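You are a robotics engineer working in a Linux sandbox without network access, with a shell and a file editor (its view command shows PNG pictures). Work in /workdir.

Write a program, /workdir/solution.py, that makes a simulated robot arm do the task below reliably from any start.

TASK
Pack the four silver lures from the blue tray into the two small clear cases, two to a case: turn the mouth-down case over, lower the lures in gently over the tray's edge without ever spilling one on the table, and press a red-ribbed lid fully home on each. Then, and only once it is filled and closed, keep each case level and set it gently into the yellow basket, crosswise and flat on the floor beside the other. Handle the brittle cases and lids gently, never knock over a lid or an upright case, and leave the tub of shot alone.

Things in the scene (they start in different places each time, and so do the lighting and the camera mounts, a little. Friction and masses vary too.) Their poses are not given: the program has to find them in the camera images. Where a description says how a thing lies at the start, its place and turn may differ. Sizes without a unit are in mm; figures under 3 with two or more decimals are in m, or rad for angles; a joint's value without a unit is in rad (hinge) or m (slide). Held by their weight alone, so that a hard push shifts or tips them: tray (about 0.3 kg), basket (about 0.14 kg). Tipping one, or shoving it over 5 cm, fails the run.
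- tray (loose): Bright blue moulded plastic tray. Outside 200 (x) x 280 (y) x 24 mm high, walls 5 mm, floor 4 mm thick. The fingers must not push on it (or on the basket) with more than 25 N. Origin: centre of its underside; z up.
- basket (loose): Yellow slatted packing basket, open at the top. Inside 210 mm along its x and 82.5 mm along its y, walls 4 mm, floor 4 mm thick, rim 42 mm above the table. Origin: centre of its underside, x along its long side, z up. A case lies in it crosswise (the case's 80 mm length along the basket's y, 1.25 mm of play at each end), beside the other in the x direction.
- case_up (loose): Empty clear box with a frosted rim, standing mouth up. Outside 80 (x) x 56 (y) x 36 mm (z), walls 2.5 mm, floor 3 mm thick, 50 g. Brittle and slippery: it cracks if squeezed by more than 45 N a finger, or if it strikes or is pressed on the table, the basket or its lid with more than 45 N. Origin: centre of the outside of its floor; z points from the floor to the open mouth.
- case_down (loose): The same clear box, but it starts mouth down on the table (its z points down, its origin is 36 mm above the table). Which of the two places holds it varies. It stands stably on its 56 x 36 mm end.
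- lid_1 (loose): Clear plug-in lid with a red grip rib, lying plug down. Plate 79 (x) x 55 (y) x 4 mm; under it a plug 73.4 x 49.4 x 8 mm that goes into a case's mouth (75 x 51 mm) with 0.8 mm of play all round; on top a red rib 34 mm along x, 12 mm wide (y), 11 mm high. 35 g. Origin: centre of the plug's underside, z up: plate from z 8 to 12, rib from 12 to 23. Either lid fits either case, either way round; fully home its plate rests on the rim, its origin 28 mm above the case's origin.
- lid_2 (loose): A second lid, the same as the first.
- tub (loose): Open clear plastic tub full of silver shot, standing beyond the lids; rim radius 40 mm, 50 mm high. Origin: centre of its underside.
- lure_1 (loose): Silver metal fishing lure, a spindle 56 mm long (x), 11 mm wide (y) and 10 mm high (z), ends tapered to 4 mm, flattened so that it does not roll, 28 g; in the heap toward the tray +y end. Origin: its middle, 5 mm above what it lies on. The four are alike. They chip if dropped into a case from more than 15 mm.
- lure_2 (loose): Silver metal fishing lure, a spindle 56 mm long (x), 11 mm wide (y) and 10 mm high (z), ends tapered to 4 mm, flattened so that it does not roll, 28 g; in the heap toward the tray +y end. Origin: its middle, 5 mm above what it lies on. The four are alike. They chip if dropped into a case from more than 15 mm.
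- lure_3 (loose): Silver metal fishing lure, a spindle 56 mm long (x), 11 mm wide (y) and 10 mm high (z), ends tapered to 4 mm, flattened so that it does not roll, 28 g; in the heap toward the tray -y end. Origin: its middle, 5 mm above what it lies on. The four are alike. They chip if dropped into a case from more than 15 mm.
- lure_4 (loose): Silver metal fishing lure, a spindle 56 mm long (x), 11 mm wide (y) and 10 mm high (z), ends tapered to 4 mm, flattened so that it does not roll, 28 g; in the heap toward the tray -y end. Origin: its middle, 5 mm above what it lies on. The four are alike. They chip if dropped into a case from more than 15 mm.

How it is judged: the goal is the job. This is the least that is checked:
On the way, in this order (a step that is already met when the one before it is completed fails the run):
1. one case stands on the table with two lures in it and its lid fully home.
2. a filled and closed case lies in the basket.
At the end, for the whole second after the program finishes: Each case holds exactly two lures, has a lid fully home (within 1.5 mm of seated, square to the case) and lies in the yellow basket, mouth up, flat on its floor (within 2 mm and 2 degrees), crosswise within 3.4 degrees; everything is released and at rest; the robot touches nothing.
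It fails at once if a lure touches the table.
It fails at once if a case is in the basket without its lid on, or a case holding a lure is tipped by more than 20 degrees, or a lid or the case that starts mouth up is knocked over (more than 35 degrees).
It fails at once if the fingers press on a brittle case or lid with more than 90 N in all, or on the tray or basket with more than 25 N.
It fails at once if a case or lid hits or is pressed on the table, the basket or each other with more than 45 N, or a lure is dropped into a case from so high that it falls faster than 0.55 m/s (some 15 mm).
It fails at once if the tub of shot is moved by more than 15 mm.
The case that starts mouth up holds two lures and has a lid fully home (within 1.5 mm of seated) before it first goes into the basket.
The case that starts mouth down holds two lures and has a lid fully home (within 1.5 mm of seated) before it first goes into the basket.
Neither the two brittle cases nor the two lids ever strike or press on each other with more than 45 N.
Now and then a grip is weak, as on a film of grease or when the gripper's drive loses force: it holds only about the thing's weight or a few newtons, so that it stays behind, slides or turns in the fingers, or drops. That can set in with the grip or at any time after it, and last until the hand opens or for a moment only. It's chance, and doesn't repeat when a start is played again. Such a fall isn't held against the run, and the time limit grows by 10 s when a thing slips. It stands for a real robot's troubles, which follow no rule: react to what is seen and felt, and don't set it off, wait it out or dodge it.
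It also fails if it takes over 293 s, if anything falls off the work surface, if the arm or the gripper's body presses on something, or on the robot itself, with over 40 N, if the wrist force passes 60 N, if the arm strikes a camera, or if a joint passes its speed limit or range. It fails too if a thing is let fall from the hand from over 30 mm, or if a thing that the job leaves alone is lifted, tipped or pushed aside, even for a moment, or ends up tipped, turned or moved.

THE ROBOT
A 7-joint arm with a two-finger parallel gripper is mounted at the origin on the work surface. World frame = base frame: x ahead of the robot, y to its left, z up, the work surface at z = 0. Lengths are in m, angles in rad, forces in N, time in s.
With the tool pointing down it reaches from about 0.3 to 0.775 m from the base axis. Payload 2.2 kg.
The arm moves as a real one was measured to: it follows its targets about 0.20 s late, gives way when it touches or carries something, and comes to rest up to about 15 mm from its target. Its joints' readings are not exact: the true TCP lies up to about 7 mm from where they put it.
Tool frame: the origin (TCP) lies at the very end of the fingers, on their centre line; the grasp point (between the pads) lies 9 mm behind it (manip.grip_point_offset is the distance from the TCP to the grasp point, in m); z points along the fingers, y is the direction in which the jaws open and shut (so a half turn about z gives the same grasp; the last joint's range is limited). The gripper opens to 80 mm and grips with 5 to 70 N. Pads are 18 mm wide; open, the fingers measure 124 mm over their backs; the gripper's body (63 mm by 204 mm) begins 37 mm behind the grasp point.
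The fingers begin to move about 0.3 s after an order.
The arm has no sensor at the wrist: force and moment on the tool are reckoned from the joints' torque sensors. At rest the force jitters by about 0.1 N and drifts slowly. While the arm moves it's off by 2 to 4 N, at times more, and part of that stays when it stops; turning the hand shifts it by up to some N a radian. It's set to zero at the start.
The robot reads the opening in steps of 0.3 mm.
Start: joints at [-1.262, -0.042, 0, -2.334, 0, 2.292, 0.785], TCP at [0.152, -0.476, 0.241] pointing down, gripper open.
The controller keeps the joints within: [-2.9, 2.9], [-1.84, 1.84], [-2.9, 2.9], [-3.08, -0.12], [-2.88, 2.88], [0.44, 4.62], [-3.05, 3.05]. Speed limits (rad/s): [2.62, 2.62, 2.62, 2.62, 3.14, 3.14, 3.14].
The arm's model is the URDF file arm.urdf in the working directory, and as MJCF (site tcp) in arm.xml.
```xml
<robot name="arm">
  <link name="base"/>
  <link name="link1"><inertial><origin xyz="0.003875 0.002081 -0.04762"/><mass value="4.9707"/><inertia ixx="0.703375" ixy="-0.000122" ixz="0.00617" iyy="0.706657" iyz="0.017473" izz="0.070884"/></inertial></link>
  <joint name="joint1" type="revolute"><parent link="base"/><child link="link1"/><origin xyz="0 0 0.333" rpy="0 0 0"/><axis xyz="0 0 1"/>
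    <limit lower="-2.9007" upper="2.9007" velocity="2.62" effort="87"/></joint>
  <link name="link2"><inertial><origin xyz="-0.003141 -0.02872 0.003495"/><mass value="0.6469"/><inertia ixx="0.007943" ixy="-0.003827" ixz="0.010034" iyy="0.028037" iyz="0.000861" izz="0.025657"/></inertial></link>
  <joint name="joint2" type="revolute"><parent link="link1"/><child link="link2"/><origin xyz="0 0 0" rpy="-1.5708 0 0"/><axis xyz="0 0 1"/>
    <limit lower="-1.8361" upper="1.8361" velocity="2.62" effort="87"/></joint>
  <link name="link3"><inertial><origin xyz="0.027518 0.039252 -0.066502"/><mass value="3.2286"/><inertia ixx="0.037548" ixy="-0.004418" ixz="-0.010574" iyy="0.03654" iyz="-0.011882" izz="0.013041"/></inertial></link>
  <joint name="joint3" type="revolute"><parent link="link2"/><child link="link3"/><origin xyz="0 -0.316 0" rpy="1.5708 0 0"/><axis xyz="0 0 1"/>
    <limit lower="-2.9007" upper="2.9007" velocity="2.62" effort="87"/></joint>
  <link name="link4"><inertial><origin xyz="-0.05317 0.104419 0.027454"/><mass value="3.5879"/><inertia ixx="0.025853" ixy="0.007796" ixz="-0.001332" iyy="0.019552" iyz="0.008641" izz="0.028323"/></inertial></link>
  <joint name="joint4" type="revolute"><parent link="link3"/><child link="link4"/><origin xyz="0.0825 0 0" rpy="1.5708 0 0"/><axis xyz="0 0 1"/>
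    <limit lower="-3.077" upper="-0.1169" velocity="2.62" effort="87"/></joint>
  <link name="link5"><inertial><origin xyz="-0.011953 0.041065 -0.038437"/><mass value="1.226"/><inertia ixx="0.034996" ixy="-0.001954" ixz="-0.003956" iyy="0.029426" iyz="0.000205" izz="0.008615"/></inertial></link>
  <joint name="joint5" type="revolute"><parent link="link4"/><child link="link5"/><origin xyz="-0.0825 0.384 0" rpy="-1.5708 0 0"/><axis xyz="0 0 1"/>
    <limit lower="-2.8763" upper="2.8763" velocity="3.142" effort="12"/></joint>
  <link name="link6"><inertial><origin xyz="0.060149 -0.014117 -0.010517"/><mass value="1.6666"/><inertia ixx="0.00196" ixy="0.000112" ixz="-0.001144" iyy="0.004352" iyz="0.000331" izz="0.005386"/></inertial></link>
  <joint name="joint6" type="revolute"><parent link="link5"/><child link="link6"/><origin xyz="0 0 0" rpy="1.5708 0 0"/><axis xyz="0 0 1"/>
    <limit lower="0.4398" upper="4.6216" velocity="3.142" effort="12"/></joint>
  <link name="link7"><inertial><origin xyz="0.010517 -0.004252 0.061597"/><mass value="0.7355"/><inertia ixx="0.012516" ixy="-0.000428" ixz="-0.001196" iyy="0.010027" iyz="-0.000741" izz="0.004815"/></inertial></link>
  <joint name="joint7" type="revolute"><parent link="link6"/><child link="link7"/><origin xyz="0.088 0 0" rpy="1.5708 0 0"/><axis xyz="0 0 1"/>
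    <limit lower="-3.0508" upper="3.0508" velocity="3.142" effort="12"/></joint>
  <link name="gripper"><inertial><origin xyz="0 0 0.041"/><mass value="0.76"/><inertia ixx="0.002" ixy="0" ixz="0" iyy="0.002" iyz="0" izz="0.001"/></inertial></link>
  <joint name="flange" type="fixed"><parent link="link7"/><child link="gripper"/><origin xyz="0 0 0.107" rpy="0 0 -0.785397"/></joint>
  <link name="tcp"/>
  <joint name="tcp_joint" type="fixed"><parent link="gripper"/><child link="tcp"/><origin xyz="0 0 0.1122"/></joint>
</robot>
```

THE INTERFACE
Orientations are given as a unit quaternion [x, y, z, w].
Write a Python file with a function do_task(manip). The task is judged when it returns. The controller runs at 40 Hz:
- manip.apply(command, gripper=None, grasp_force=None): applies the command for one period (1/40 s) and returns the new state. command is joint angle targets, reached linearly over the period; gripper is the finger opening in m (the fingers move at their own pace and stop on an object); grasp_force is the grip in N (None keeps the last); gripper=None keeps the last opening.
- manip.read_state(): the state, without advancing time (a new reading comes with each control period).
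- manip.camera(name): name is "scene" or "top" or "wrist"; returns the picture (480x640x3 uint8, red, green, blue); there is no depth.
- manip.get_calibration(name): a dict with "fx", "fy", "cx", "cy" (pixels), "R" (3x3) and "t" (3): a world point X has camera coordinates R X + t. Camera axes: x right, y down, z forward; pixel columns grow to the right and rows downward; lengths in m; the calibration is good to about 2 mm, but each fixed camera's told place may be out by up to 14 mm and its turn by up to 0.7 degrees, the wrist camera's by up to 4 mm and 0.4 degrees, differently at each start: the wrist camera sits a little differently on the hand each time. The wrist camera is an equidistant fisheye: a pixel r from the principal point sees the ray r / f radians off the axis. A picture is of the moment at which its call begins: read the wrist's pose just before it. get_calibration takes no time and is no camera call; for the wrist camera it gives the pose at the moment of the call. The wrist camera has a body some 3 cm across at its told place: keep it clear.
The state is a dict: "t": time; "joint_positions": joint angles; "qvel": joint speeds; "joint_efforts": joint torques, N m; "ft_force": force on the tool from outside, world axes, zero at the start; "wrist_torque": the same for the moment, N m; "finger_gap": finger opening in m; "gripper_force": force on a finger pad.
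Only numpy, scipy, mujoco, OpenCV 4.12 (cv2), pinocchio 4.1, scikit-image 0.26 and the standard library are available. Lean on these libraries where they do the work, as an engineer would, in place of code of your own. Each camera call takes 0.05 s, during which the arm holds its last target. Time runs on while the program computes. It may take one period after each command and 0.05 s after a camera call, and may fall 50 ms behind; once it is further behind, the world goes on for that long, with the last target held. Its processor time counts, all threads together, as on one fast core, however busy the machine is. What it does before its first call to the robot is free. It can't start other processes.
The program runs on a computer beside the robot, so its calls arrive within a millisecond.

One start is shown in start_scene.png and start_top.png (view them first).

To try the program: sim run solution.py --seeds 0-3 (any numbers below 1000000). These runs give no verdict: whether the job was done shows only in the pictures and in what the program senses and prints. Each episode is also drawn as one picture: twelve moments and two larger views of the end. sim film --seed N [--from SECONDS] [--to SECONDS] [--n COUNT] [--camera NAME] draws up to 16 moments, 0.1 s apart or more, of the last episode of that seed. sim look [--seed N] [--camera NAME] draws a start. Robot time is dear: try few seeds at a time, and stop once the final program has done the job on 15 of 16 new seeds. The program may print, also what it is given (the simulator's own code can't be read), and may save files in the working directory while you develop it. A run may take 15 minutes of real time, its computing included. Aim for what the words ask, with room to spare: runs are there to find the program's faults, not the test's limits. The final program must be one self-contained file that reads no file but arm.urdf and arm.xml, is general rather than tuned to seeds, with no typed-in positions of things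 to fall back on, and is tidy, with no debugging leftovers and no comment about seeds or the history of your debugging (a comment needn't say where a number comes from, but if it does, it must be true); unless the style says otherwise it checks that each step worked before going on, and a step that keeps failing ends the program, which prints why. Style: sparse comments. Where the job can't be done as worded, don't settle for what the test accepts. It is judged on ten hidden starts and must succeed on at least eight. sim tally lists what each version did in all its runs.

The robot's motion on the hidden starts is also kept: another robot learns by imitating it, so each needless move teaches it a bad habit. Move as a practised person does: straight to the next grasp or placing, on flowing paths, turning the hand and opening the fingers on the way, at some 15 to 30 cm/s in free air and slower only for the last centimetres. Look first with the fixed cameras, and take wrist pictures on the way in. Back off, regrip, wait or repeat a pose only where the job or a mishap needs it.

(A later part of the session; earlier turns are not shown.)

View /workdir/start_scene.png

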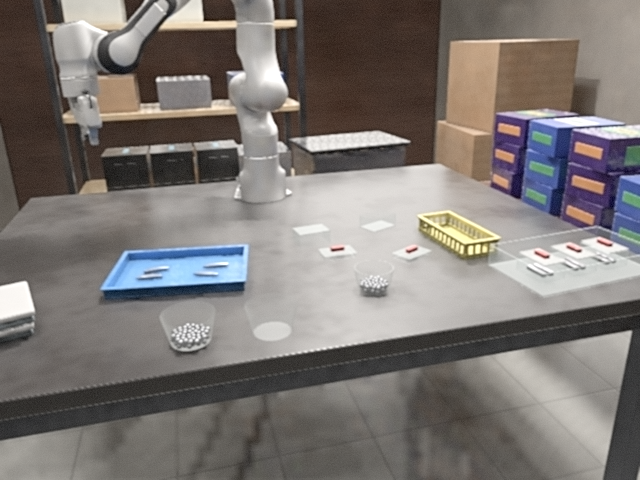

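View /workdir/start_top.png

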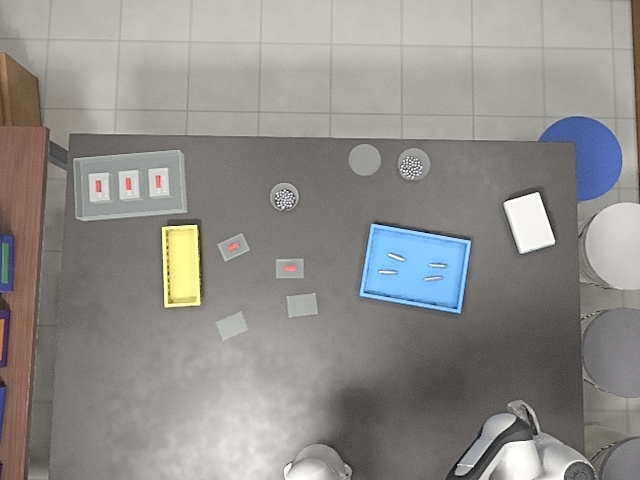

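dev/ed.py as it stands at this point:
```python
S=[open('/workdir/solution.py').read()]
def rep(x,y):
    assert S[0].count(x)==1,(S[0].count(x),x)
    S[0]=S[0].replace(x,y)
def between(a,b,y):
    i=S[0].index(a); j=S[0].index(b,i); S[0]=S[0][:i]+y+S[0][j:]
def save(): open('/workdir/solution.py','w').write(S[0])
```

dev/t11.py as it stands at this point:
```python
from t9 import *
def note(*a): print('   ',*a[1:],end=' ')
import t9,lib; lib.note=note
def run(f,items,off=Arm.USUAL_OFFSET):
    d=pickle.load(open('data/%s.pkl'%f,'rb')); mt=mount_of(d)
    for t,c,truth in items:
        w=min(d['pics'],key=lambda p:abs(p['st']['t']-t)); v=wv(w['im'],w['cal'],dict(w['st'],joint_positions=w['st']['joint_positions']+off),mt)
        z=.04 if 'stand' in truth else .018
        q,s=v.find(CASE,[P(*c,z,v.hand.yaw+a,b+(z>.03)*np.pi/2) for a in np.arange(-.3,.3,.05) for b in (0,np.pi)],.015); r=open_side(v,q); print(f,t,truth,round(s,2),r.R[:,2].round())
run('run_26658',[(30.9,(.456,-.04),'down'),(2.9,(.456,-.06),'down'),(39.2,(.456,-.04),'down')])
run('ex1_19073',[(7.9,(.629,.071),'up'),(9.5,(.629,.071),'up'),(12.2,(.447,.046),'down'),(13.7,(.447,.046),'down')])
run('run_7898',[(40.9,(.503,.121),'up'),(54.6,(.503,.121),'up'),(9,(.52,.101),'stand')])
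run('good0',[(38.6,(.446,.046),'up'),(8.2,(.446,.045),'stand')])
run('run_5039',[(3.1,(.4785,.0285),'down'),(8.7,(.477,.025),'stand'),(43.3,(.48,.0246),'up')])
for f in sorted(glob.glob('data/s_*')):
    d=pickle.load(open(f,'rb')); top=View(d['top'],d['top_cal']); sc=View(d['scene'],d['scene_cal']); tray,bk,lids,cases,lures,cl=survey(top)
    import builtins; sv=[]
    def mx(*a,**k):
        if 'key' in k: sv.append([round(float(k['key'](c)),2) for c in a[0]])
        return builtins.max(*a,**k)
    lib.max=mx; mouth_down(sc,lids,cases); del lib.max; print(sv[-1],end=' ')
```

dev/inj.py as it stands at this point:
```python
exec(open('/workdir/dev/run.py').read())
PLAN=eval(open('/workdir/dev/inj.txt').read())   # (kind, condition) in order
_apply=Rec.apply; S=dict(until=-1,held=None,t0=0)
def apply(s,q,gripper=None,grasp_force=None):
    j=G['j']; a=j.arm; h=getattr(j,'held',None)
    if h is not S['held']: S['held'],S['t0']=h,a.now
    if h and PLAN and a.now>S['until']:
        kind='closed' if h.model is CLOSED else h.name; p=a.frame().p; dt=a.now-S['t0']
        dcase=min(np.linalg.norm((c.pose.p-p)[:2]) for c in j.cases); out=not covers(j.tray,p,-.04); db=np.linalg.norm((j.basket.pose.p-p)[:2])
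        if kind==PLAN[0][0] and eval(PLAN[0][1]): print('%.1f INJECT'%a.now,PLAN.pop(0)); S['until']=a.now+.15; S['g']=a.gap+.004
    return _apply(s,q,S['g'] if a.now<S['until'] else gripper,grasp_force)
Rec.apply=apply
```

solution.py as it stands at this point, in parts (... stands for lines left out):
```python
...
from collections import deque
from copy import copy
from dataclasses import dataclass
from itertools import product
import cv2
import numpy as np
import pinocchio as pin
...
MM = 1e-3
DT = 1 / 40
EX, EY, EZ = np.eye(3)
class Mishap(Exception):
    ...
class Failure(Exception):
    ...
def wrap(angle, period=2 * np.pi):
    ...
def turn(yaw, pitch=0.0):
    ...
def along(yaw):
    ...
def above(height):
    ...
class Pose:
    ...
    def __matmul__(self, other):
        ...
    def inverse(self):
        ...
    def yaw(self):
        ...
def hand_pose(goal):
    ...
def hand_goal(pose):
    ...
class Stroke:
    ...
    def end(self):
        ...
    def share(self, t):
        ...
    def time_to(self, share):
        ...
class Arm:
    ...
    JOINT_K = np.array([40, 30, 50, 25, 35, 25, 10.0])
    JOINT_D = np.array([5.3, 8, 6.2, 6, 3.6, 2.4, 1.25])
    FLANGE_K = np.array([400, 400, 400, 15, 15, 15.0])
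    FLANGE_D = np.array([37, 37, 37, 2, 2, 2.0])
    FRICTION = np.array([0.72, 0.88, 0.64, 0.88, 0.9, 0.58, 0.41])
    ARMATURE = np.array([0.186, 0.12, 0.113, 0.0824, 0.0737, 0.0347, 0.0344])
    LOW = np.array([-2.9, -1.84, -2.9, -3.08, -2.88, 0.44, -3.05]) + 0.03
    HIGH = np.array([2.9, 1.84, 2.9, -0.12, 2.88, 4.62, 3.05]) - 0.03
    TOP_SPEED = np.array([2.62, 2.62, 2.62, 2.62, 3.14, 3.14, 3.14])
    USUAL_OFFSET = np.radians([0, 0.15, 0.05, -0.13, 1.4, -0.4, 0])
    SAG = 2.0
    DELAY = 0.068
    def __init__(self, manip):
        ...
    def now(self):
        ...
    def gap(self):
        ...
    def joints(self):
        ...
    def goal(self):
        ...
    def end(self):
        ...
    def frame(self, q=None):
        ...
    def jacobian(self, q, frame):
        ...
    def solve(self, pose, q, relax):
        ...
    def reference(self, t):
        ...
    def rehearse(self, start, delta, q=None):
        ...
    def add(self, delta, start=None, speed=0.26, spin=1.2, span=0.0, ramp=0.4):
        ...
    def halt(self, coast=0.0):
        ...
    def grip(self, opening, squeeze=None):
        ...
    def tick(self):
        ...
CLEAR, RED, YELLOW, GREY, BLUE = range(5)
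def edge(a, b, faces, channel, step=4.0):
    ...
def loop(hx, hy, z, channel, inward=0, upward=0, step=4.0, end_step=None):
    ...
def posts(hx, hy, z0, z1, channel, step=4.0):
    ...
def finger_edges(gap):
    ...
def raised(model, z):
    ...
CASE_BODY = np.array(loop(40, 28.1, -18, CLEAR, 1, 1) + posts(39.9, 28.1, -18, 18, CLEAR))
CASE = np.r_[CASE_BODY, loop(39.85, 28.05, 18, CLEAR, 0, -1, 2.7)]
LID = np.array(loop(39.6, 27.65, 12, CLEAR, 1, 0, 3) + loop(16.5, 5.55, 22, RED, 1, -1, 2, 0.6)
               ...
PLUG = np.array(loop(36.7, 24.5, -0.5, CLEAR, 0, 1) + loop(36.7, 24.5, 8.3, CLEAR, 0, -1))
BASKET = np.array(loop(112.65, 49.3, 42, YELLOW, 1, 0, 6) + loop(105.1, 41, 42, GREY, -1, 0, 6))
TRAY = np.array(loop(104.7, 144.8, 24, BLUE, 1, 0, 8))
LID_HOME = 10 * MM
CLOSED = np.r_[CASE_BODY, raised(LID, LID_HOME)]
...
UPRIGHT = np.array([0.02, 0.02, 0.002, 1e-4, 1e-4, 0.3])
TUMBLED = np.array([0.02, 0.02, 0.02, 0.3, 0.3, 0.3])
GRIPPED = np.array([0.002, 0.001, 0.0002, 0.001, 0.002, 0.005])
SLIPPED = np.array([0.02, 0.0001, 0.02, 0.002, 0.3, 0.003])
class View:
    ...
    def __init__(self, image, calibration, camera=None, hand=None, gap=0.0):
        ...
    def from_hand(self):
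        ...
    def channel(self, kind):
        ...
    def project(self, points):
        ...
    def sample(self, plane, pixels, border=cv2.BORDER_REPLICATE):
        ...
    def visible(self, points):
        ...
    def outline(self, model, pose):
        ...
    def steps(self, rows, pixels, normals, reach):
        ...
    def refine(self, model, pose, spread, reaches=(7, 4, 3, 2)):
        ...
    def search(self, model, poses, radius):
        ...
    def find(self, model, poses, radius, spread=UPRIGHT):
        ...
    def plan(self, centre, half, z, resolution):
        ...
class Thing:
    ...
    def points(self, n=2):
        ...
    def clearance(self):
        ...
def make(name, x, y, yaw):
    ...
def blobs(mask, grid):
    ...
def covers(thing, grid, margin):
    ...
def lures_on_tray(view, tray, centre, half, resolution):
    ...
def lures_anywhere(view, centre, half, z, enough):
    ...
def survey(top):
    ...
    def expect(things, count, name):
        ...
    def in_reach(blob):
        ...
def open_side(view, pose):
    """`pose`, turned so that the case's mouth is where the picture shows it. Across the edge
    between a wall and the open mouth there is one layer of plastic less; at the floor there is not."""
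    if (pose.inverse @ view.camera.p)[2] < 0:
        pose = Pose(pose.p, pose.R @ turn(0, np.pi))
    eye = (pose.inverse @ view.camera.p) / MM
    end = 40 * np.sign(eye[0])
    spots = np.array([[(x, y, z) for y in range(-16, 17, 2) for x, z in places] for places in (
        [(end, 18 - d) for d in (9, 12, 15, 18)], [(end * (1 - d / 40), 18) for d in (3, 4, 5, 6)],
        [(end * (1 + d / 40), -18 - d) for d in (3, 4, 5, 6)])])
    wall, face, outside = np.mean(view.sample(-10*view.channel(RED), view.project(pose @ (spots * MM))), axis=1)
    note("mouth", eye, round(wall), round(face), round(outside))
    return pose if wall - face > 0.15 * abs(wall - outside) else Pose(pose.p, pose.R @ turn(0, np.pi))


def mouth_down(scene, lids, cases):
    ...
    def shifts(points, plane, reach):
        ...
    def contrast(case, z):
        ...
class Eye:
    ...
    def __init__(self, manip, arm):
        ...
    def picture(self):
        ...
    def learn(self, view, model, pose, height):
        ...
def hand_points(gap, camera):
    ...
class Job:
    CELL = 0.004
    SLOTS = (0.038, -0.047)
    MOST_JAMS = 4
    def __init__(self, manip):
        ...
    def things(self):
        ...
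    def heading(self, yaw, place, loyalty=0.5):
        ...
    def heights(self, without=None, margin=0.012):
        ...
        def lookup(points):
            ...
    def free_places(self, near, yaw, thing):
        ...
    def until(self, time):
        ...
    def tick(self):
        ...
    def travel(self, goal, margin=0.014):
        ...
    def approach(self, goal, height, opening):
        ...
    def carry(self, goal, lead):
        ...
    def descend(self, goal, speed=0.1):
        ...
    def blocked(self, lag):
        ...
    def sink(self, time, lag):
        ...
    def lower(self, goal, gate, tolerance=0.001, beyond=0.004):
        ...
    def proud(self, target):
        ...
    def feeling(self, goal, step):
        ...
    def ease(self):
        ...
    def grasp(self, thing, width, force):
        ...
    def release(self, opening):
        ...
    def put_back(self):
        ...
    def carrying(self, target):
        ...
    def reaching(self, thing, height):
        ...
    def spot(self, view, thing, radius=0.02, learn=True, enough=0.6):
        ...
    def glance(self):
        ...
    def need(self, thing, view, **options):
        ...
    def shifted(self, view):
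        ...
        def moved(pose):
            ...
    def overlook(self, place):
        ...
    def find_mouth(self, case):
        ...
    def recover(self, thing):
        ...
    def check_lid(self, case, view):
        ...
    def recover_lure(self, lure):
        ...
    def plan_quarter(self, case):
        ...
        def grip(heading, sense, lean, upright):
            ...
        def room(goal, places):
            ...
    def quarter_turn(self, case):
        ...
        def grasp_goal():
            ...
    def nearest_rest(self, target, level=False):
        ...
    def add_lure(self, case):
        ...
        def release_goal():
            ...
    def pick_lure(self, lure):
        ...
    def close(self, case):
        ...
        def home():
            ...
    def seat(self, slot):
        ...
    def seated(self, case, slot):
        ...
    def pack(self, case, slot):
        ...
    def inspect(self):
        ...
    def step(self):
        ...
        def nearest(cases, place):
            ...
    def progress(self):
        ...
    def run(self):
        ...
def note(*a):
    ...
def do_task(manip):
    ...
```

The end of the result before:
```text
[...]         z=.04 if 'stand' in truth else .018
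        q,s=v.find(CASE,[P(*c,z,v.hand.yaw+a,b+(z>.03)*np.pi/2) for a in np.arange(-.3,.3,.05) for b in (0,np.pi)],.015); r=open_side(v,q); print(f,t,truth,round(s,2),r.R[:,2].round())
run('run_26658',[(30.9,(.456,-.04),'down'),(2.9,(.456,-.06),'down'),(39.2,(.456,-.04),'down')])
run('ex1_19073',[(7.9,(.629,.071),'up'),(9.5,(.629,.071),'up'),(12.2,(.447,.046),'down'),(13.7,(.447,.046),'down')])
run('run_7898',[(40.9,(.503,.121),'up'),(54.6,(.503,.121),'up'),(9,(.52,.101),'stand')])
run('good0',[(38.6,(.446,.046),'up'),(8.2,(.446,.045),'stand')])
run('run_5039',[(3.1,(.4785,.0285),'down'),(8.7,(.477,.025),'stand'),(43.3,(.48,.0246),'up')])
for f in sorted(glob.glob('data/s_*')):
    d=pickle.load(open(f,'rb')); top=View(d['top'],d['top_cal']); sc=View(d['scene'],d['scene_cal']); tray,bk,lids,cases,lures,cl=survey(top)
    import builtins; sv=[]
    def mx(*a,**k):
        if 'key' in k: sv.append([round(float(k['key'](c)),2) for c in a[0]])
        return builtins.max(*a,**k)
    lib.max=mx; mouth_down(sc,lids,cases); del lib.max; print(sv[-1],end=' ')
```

```bash
cd /workdir/dev; python3 - <<'E'
from ed import *
rep("""    wall, face, outside = np.median(view.sample(view.channel(CLEAR), view.project(pose @ (spots * MM))), axis=1)
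""","""    wall, face, outside = -view.sample(view.channel(RED), view.project(pose @ (spots * MM))).mean(axis=1)
""")
rep("""pose if wall - face > 0.15 * abs""","""pose if wall - face > 0.145 * abs""")
save()
E
cd /workdir; python3 dev/t11.py 2>&1 | cut -c1-150 | head -20
echo "[('lid','dt>.45'),('closed','dt>.55')]" > dev/inj.txt; sim run dev/inj.py --seeds 8 | cut -c1-200 | head -90
```

```text
    [-77.39 -18.89 111.33] 3 3 -4 run_26658 30.9 down 0.99 [ 0. -0. -1.]
    [-124.23  -21.95   80.63] 2 5 -5 run_26658 2.9 down 0.93 [ 0.  0. -1.]
    [-77.93 -18.67 111.63] 3 3 -4 run_26658 39.2 down 0.99 [ 0. -0. -1.]
    [-80.86 -18.65 200.58] 4 2 -5 ex1_19073 7.9 up 1.0 [0. 0. 1.]
    [-80.2  -19.01 131.58] 4 2 -4 ex1_19073 9.5 up 1.0 [0. 0. 1.]
    [-86.1  -11.19 194.83] 3 2 -5 ex1_19073 12.2 down 0.99 [ 0.  0. -1.]
    [-82.61 -18.96 129.41] 2 2 -4 ex1_19073 13.7 down 0.96 [ 0. -0. -1.]
    [-71.29 -17.03  96.72] 4 1 -5 run_7898 40.9 up 0.89 [-0.  0.  1.]
    [-75.93  -8.09 153.65] 4 1 -5 run_7898 54.6 up 0.92 [-0.  0.  1.]
    [ 73.78  -0.93 107.48] 6 1 -9 run_7898 9 stand 0.69 [-1.  1. -0.]
    [-88.75 -16.62 153.65] 3 -1 -5 good0 38.6 up 0.95 [-0.  0.  1.]
    [128.77  -6.42  46.45] 2 5 -3 good0 8.2 stand 0.97 [-0. -1. -0.]
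    [-126.56   -5.11   75.8 ] 2 5 -5 run_5039 3.1 down 0.89 [ 0.  0. -1.]
    [ 75.4   -4.45 112.48] 21 7 2 run_5039 8.7 stand 0.7 [-0.  1. -0.]
    [-71.54 -11.54 156.7 ] 6 2 -5 run_5039 43.3 up 0.92 [-0. -0.  1.]
[-1.05, 0.91] [0.73, -0.58] [0.74, -0.66] [0.62, -0.68] [-0.72, 0.8] [0.92, -0.84] [0.24, -0.66] [0.7, -0.52] [0.64, -0.46] [0.92, -0.85] [-0.62, 0.65
seed 8: ran (87.96 s, 2.41 s of it while the program computed)
  peaks (forces smoothed over 0.04 s; joint_speed as a share of its limit): {'wrist_N': 8.59, 'joint_speed': 0.72}
  printed:
    0.2 plan 11.0 2143.5 [ 516.4    7.3   13.2 1347.3 -471.2] [540.4  44.8  40. ]
    6.8 set -2.6
    7.1 plan 15.0 1924.8 [  540.5    55.9    58.   1347.3 -1099.6] [499.5  -8.8  18. ]
    8.9 spot case 0.96 d [-0.6 -2.3 -0. ] [-0.   0.  -0.6] p [538.9  48.9  40. ]
    12.5 set -1.0
    17.2 spot case 0.70 d [ 1.   3.6 -0.9] [ 0.  -0.   0.1] p [455.1 139.8  17.1]
    18.4 in -0.0 10.8
    23.7 spot case 0.68 d [-0.1 -0.6 -0.6] [-0.  -0.   0.1] p [455.  139.2  17.4]
    24.9 in 0.8 10.8
    30.5 spot case 0.67 d [ 1.1 -0.2 -0.8] [ 0.  0. -1.] p [501.  -11.3  17.2]
    31.7 in 0.1 10.8
    36.7 spot case 0.82 d [ 0.2  0.1 -0.5] [-0.  0. -0.] p [501.2 -11.2  17.5]
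    37.9 in 0.8 10.8
    39.3 spot lid 1.00 d [ 2.1  1.3 -0.3] [-0.   0.  -0.7] p [587.2 -74.3  -0.3]
    40.8 INJECT ('lid', 'dt>.45')
    41.1 spot case 0.53 d [-1.1 -0.6 -0. ] [-0.  -0.  -0.3] p [500.4 -11.6  18. ]
    41.4 s: the lid slipped out of the fingers
    42.5 recover lid 0.99 d [-1.7  5.2 37.7] [17.5 14.4 -2.5] p [498.8  -6.6  37.7]
    43.1 spot lid 0.86 d [-0.7 -0.7 21.2] [-0.7  1.2 -0.5] p [498.1  -7.3  38.9]
    44.6 hold lid 0.65 d [ 1.4 -0.8  0. ] [-0. -0.  0.] p [ 1.7 -0.8 13.3]
    44.8 hold lid 0.69 d [ 1.2 -0.8  0. ] [-0. -0.  0.] p [ 1.5 -0.8 13.4]
    44.8 spot case 0.76 d [ 0.1 -1.3 -0. ] [-0.  -0.  -0.1] p [500.5 -12.9  18. ]
    45.7 hold lid 0.66 d [ 1.4 -0.8  0. ] [-0. -0. -0.] p [ 1.7 -0.8 13.4]
    45.7 proud 9.8 10.0 [-0.5 -0.2 -2.1]
    45.7 s: the lid did not go home
    46.0 slid lid 0.69 d [-7.9 -0.   0.9] [ -0.  -22.2  -0. ] p [-7.5 -0.  14.2]
    45.9 s: the lid has turned too far in the fingers
    49.8 recover lid 0.99 d [  1.6   4.5 -12.9] [ 0.4  0.  -1.6] p [602.9  -8.2  -0.6]
    50.1 spot lid 1.00 d [-0.4  0.  -1.3] [ 0. -0. -0.] p [602.5  -8.3  -1.3]
    51.5 hold lid 1.00 d [-1.1  0.2 -0. ] [-0.  0.  0.] p [-1.4  0.2 13.9]
    51.9 spot case 0.56 d [ 1.   0.4 -0. ] [-0.  -0.  -0.2] p [501.4 -12.5  18. ]
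    53.0 proud 6.6 6.8 [-0.6  0.2 -1.7]
    52.9 s: the lid did not go home
    53.3 spot case 0.59 d [ 0.7 -0.5 -0. ] [-0.  -0.   0.4] p [502.2 -13.   18. ]
    54.3 proud 6.5 6.7 [-0.8  0.  -1.7]
    54.2 s: the lid did not go home
    54.6 spot case 0.66 d [ 0.9  0.1 -0. ] [ 0.  -0.   0.1] p [503.1 -12.9  18. ]
    55.9 proud -1.0 -0.8 [-0.8  0.1 -1.7]
    60.3 spot case 0.51 d [-0.8 -1.1 -0. ] [-0.  -0.  -0.6] p [454.2 138.1  18. ]
    61.6 proud 0.1 0.3 [-0.8 -0.2 -1.8]
    64.6 INJECT ('closed', 'dt>.55')
    65.1 hold case 0.14 d [ 1.  0. -0.] [ 0.  0. -0.] p [ 0.6  0.1 -0.9]
    65.2 slid case 0.36 d [-1.  -0.  -1.9] [ 0.  30.2 -0. ] p [-1.4  0.  -2.8]
    65.1 s: cannot tell how the case sits in the fingers
    65.2 s: the case slipped out of the fingers
    66.7 recover case 0.67 d [-1.4 10.6 23.7] [-15.9  -1.1   1.2] p [534.2 336.3  41.8]
    66.7 rise [-2.5 -2.4 -3.7 -3.6] 665.6
    67.6 spot case 0.55 d [ 0.1 -0.5 10.1] [-0.2 -1.4  0.8] p [534.2 335.8  39.1]
    69.4 hold case 0.23 d [-0.3  0.3 -0. ] [0. 0. 0.] p [-0.1  0.3 -0.8]
    69.5 slid case 0.53 d [-19.   -0.    1.4] [ -0.  -26.3  -0. ] p [-18.9  -0.    0.6]
    69.3 s: cannot tell how the case sits in the fingers
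    73.4 recover case 1.00 d [  0.3 -10.  -11.6] [ 0.1  0.  -1.3] p [537.1 181.5  18.2]
    73.4 rise [-0.4 -0.2 -0.6 -0.4] 1000.0
    75.6 spot basket 0.87 d [-0.4  1.1 -1. ] [ 0.  -0.   0.2] p [498.2 332.3  -1. ]
    77.9 proud 0.8 0.9 [-0.5 -0.2 -2.1]
    83.0 spot basket 0.81 d [ 0.  -0.5 -0.4] [ 0. -0.  0.] p [497.8 331.6  -0.4]
    85.2 proud 0.5 0.6 [-0.4 -0.3 -1.7]
    86.5 final case 0.85 d [ 0.6 -0.4 -2.2] [-0.   0.1 -0.1] p [451.6 333.2  19.9]
    86.5 final case 0.68 d [ 0.8 -1.  -1.3] [-0.   0.1  0.2] p [537.  330.2  20.9]
    offsets [0.0, 0.18, 0.02, -0.32, 1.78, -0.19, -0.0]
    saved /workdir/data/run_15213.pkl
seed 8 drawn, picture: /workdir/pics/film_33_8.png
1 run
```

View /workdir/pics/film_33_8.png

```bash
cd /workdir; python3 dev/zoom.py 15213 42.5 43.1 44.8 46.0 66.7 67.6 69.4; cat dev/zoom.py
```

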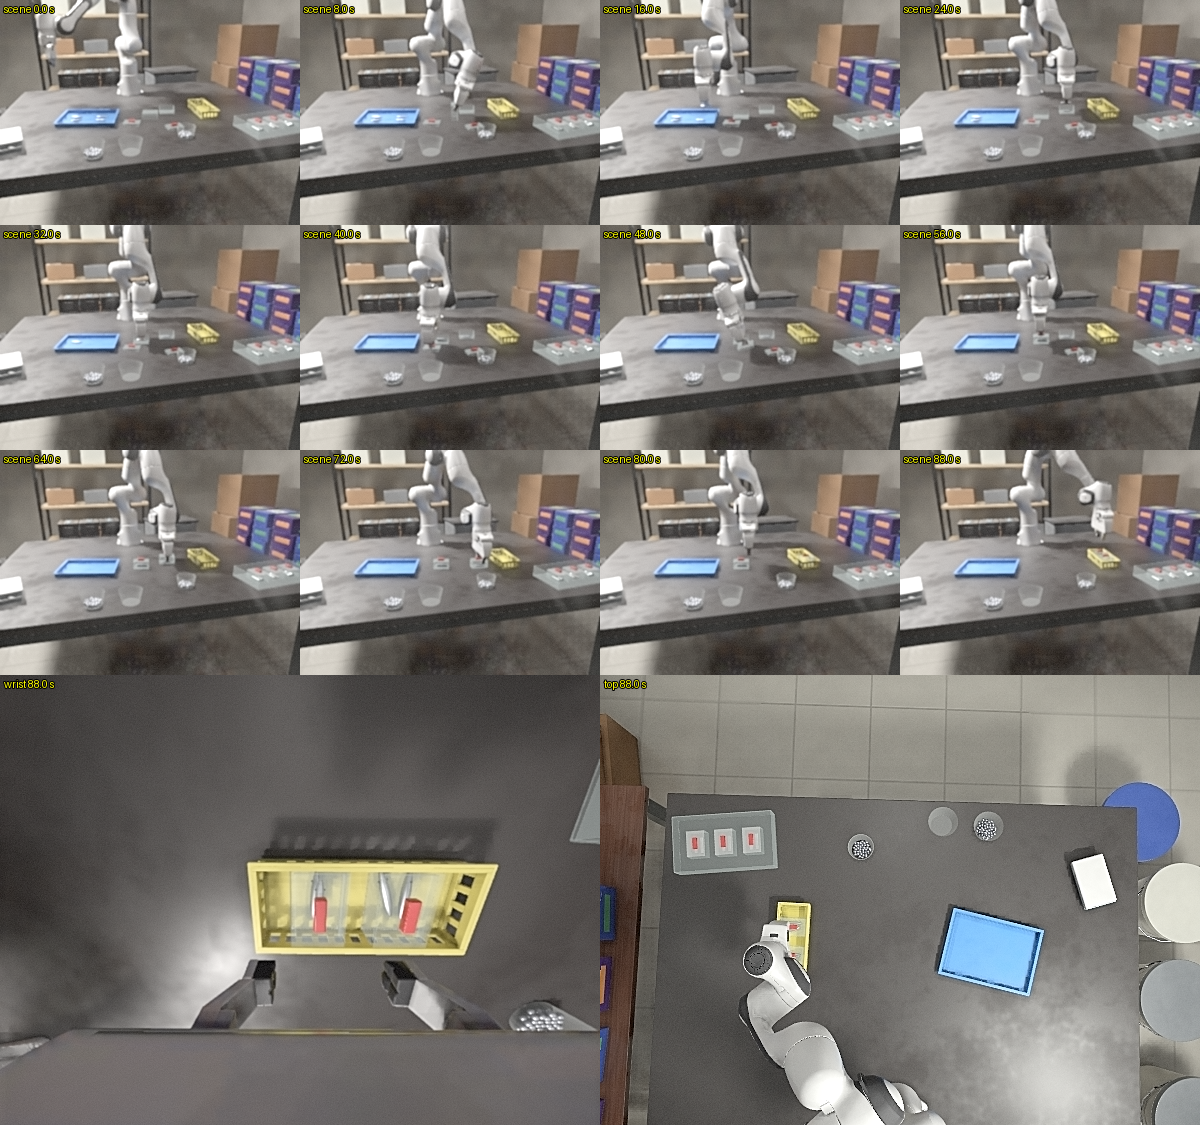

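```text
import sys,pickle,cv2,numpy as np
d=pickle.load(open('/workdir/data/run_%s.pkl'%sys.argv[1],'rb')); ims=[]
for t in map(float,sys.argv[2:]):
    i=int(np.argmin([abs(p['st']['t']-t) for p in d['pics']])); im=d['pics'][i]['im']; z=2.5
    im=cv2.resize(np.clip((im.astype('f4')-30)*1.35,0,255).astype('u1'),None,fx=z,fy=z,interpolation=cv2.INTER_CUBIC)
    last={}
    for n in d['notes']:
        if n[4]==i: last[n[1]=='spot']=n
    for k,n in last.items():
        for a in n[5]: cv2.circle(im,tuple((((a+.5)*z-.5)*8).astype(int)),8,(255,255,0) if k else (255,0,255),-1,cv2.LINE_AA,3)
    ims.append(im[400:1150,600:1330])
n=min(len(ims),2 if len(ims)==4 else 3)
while len(ims)%n: ims.append(ims[0]*0)
cv2.imwrite('/workdir/pics/m0.png',np.vstack([np.hstack(ims[i:i+n]) for i in range(0,len(ims),n)])[...,::-1])
```

View /workdir/pics/m0.png

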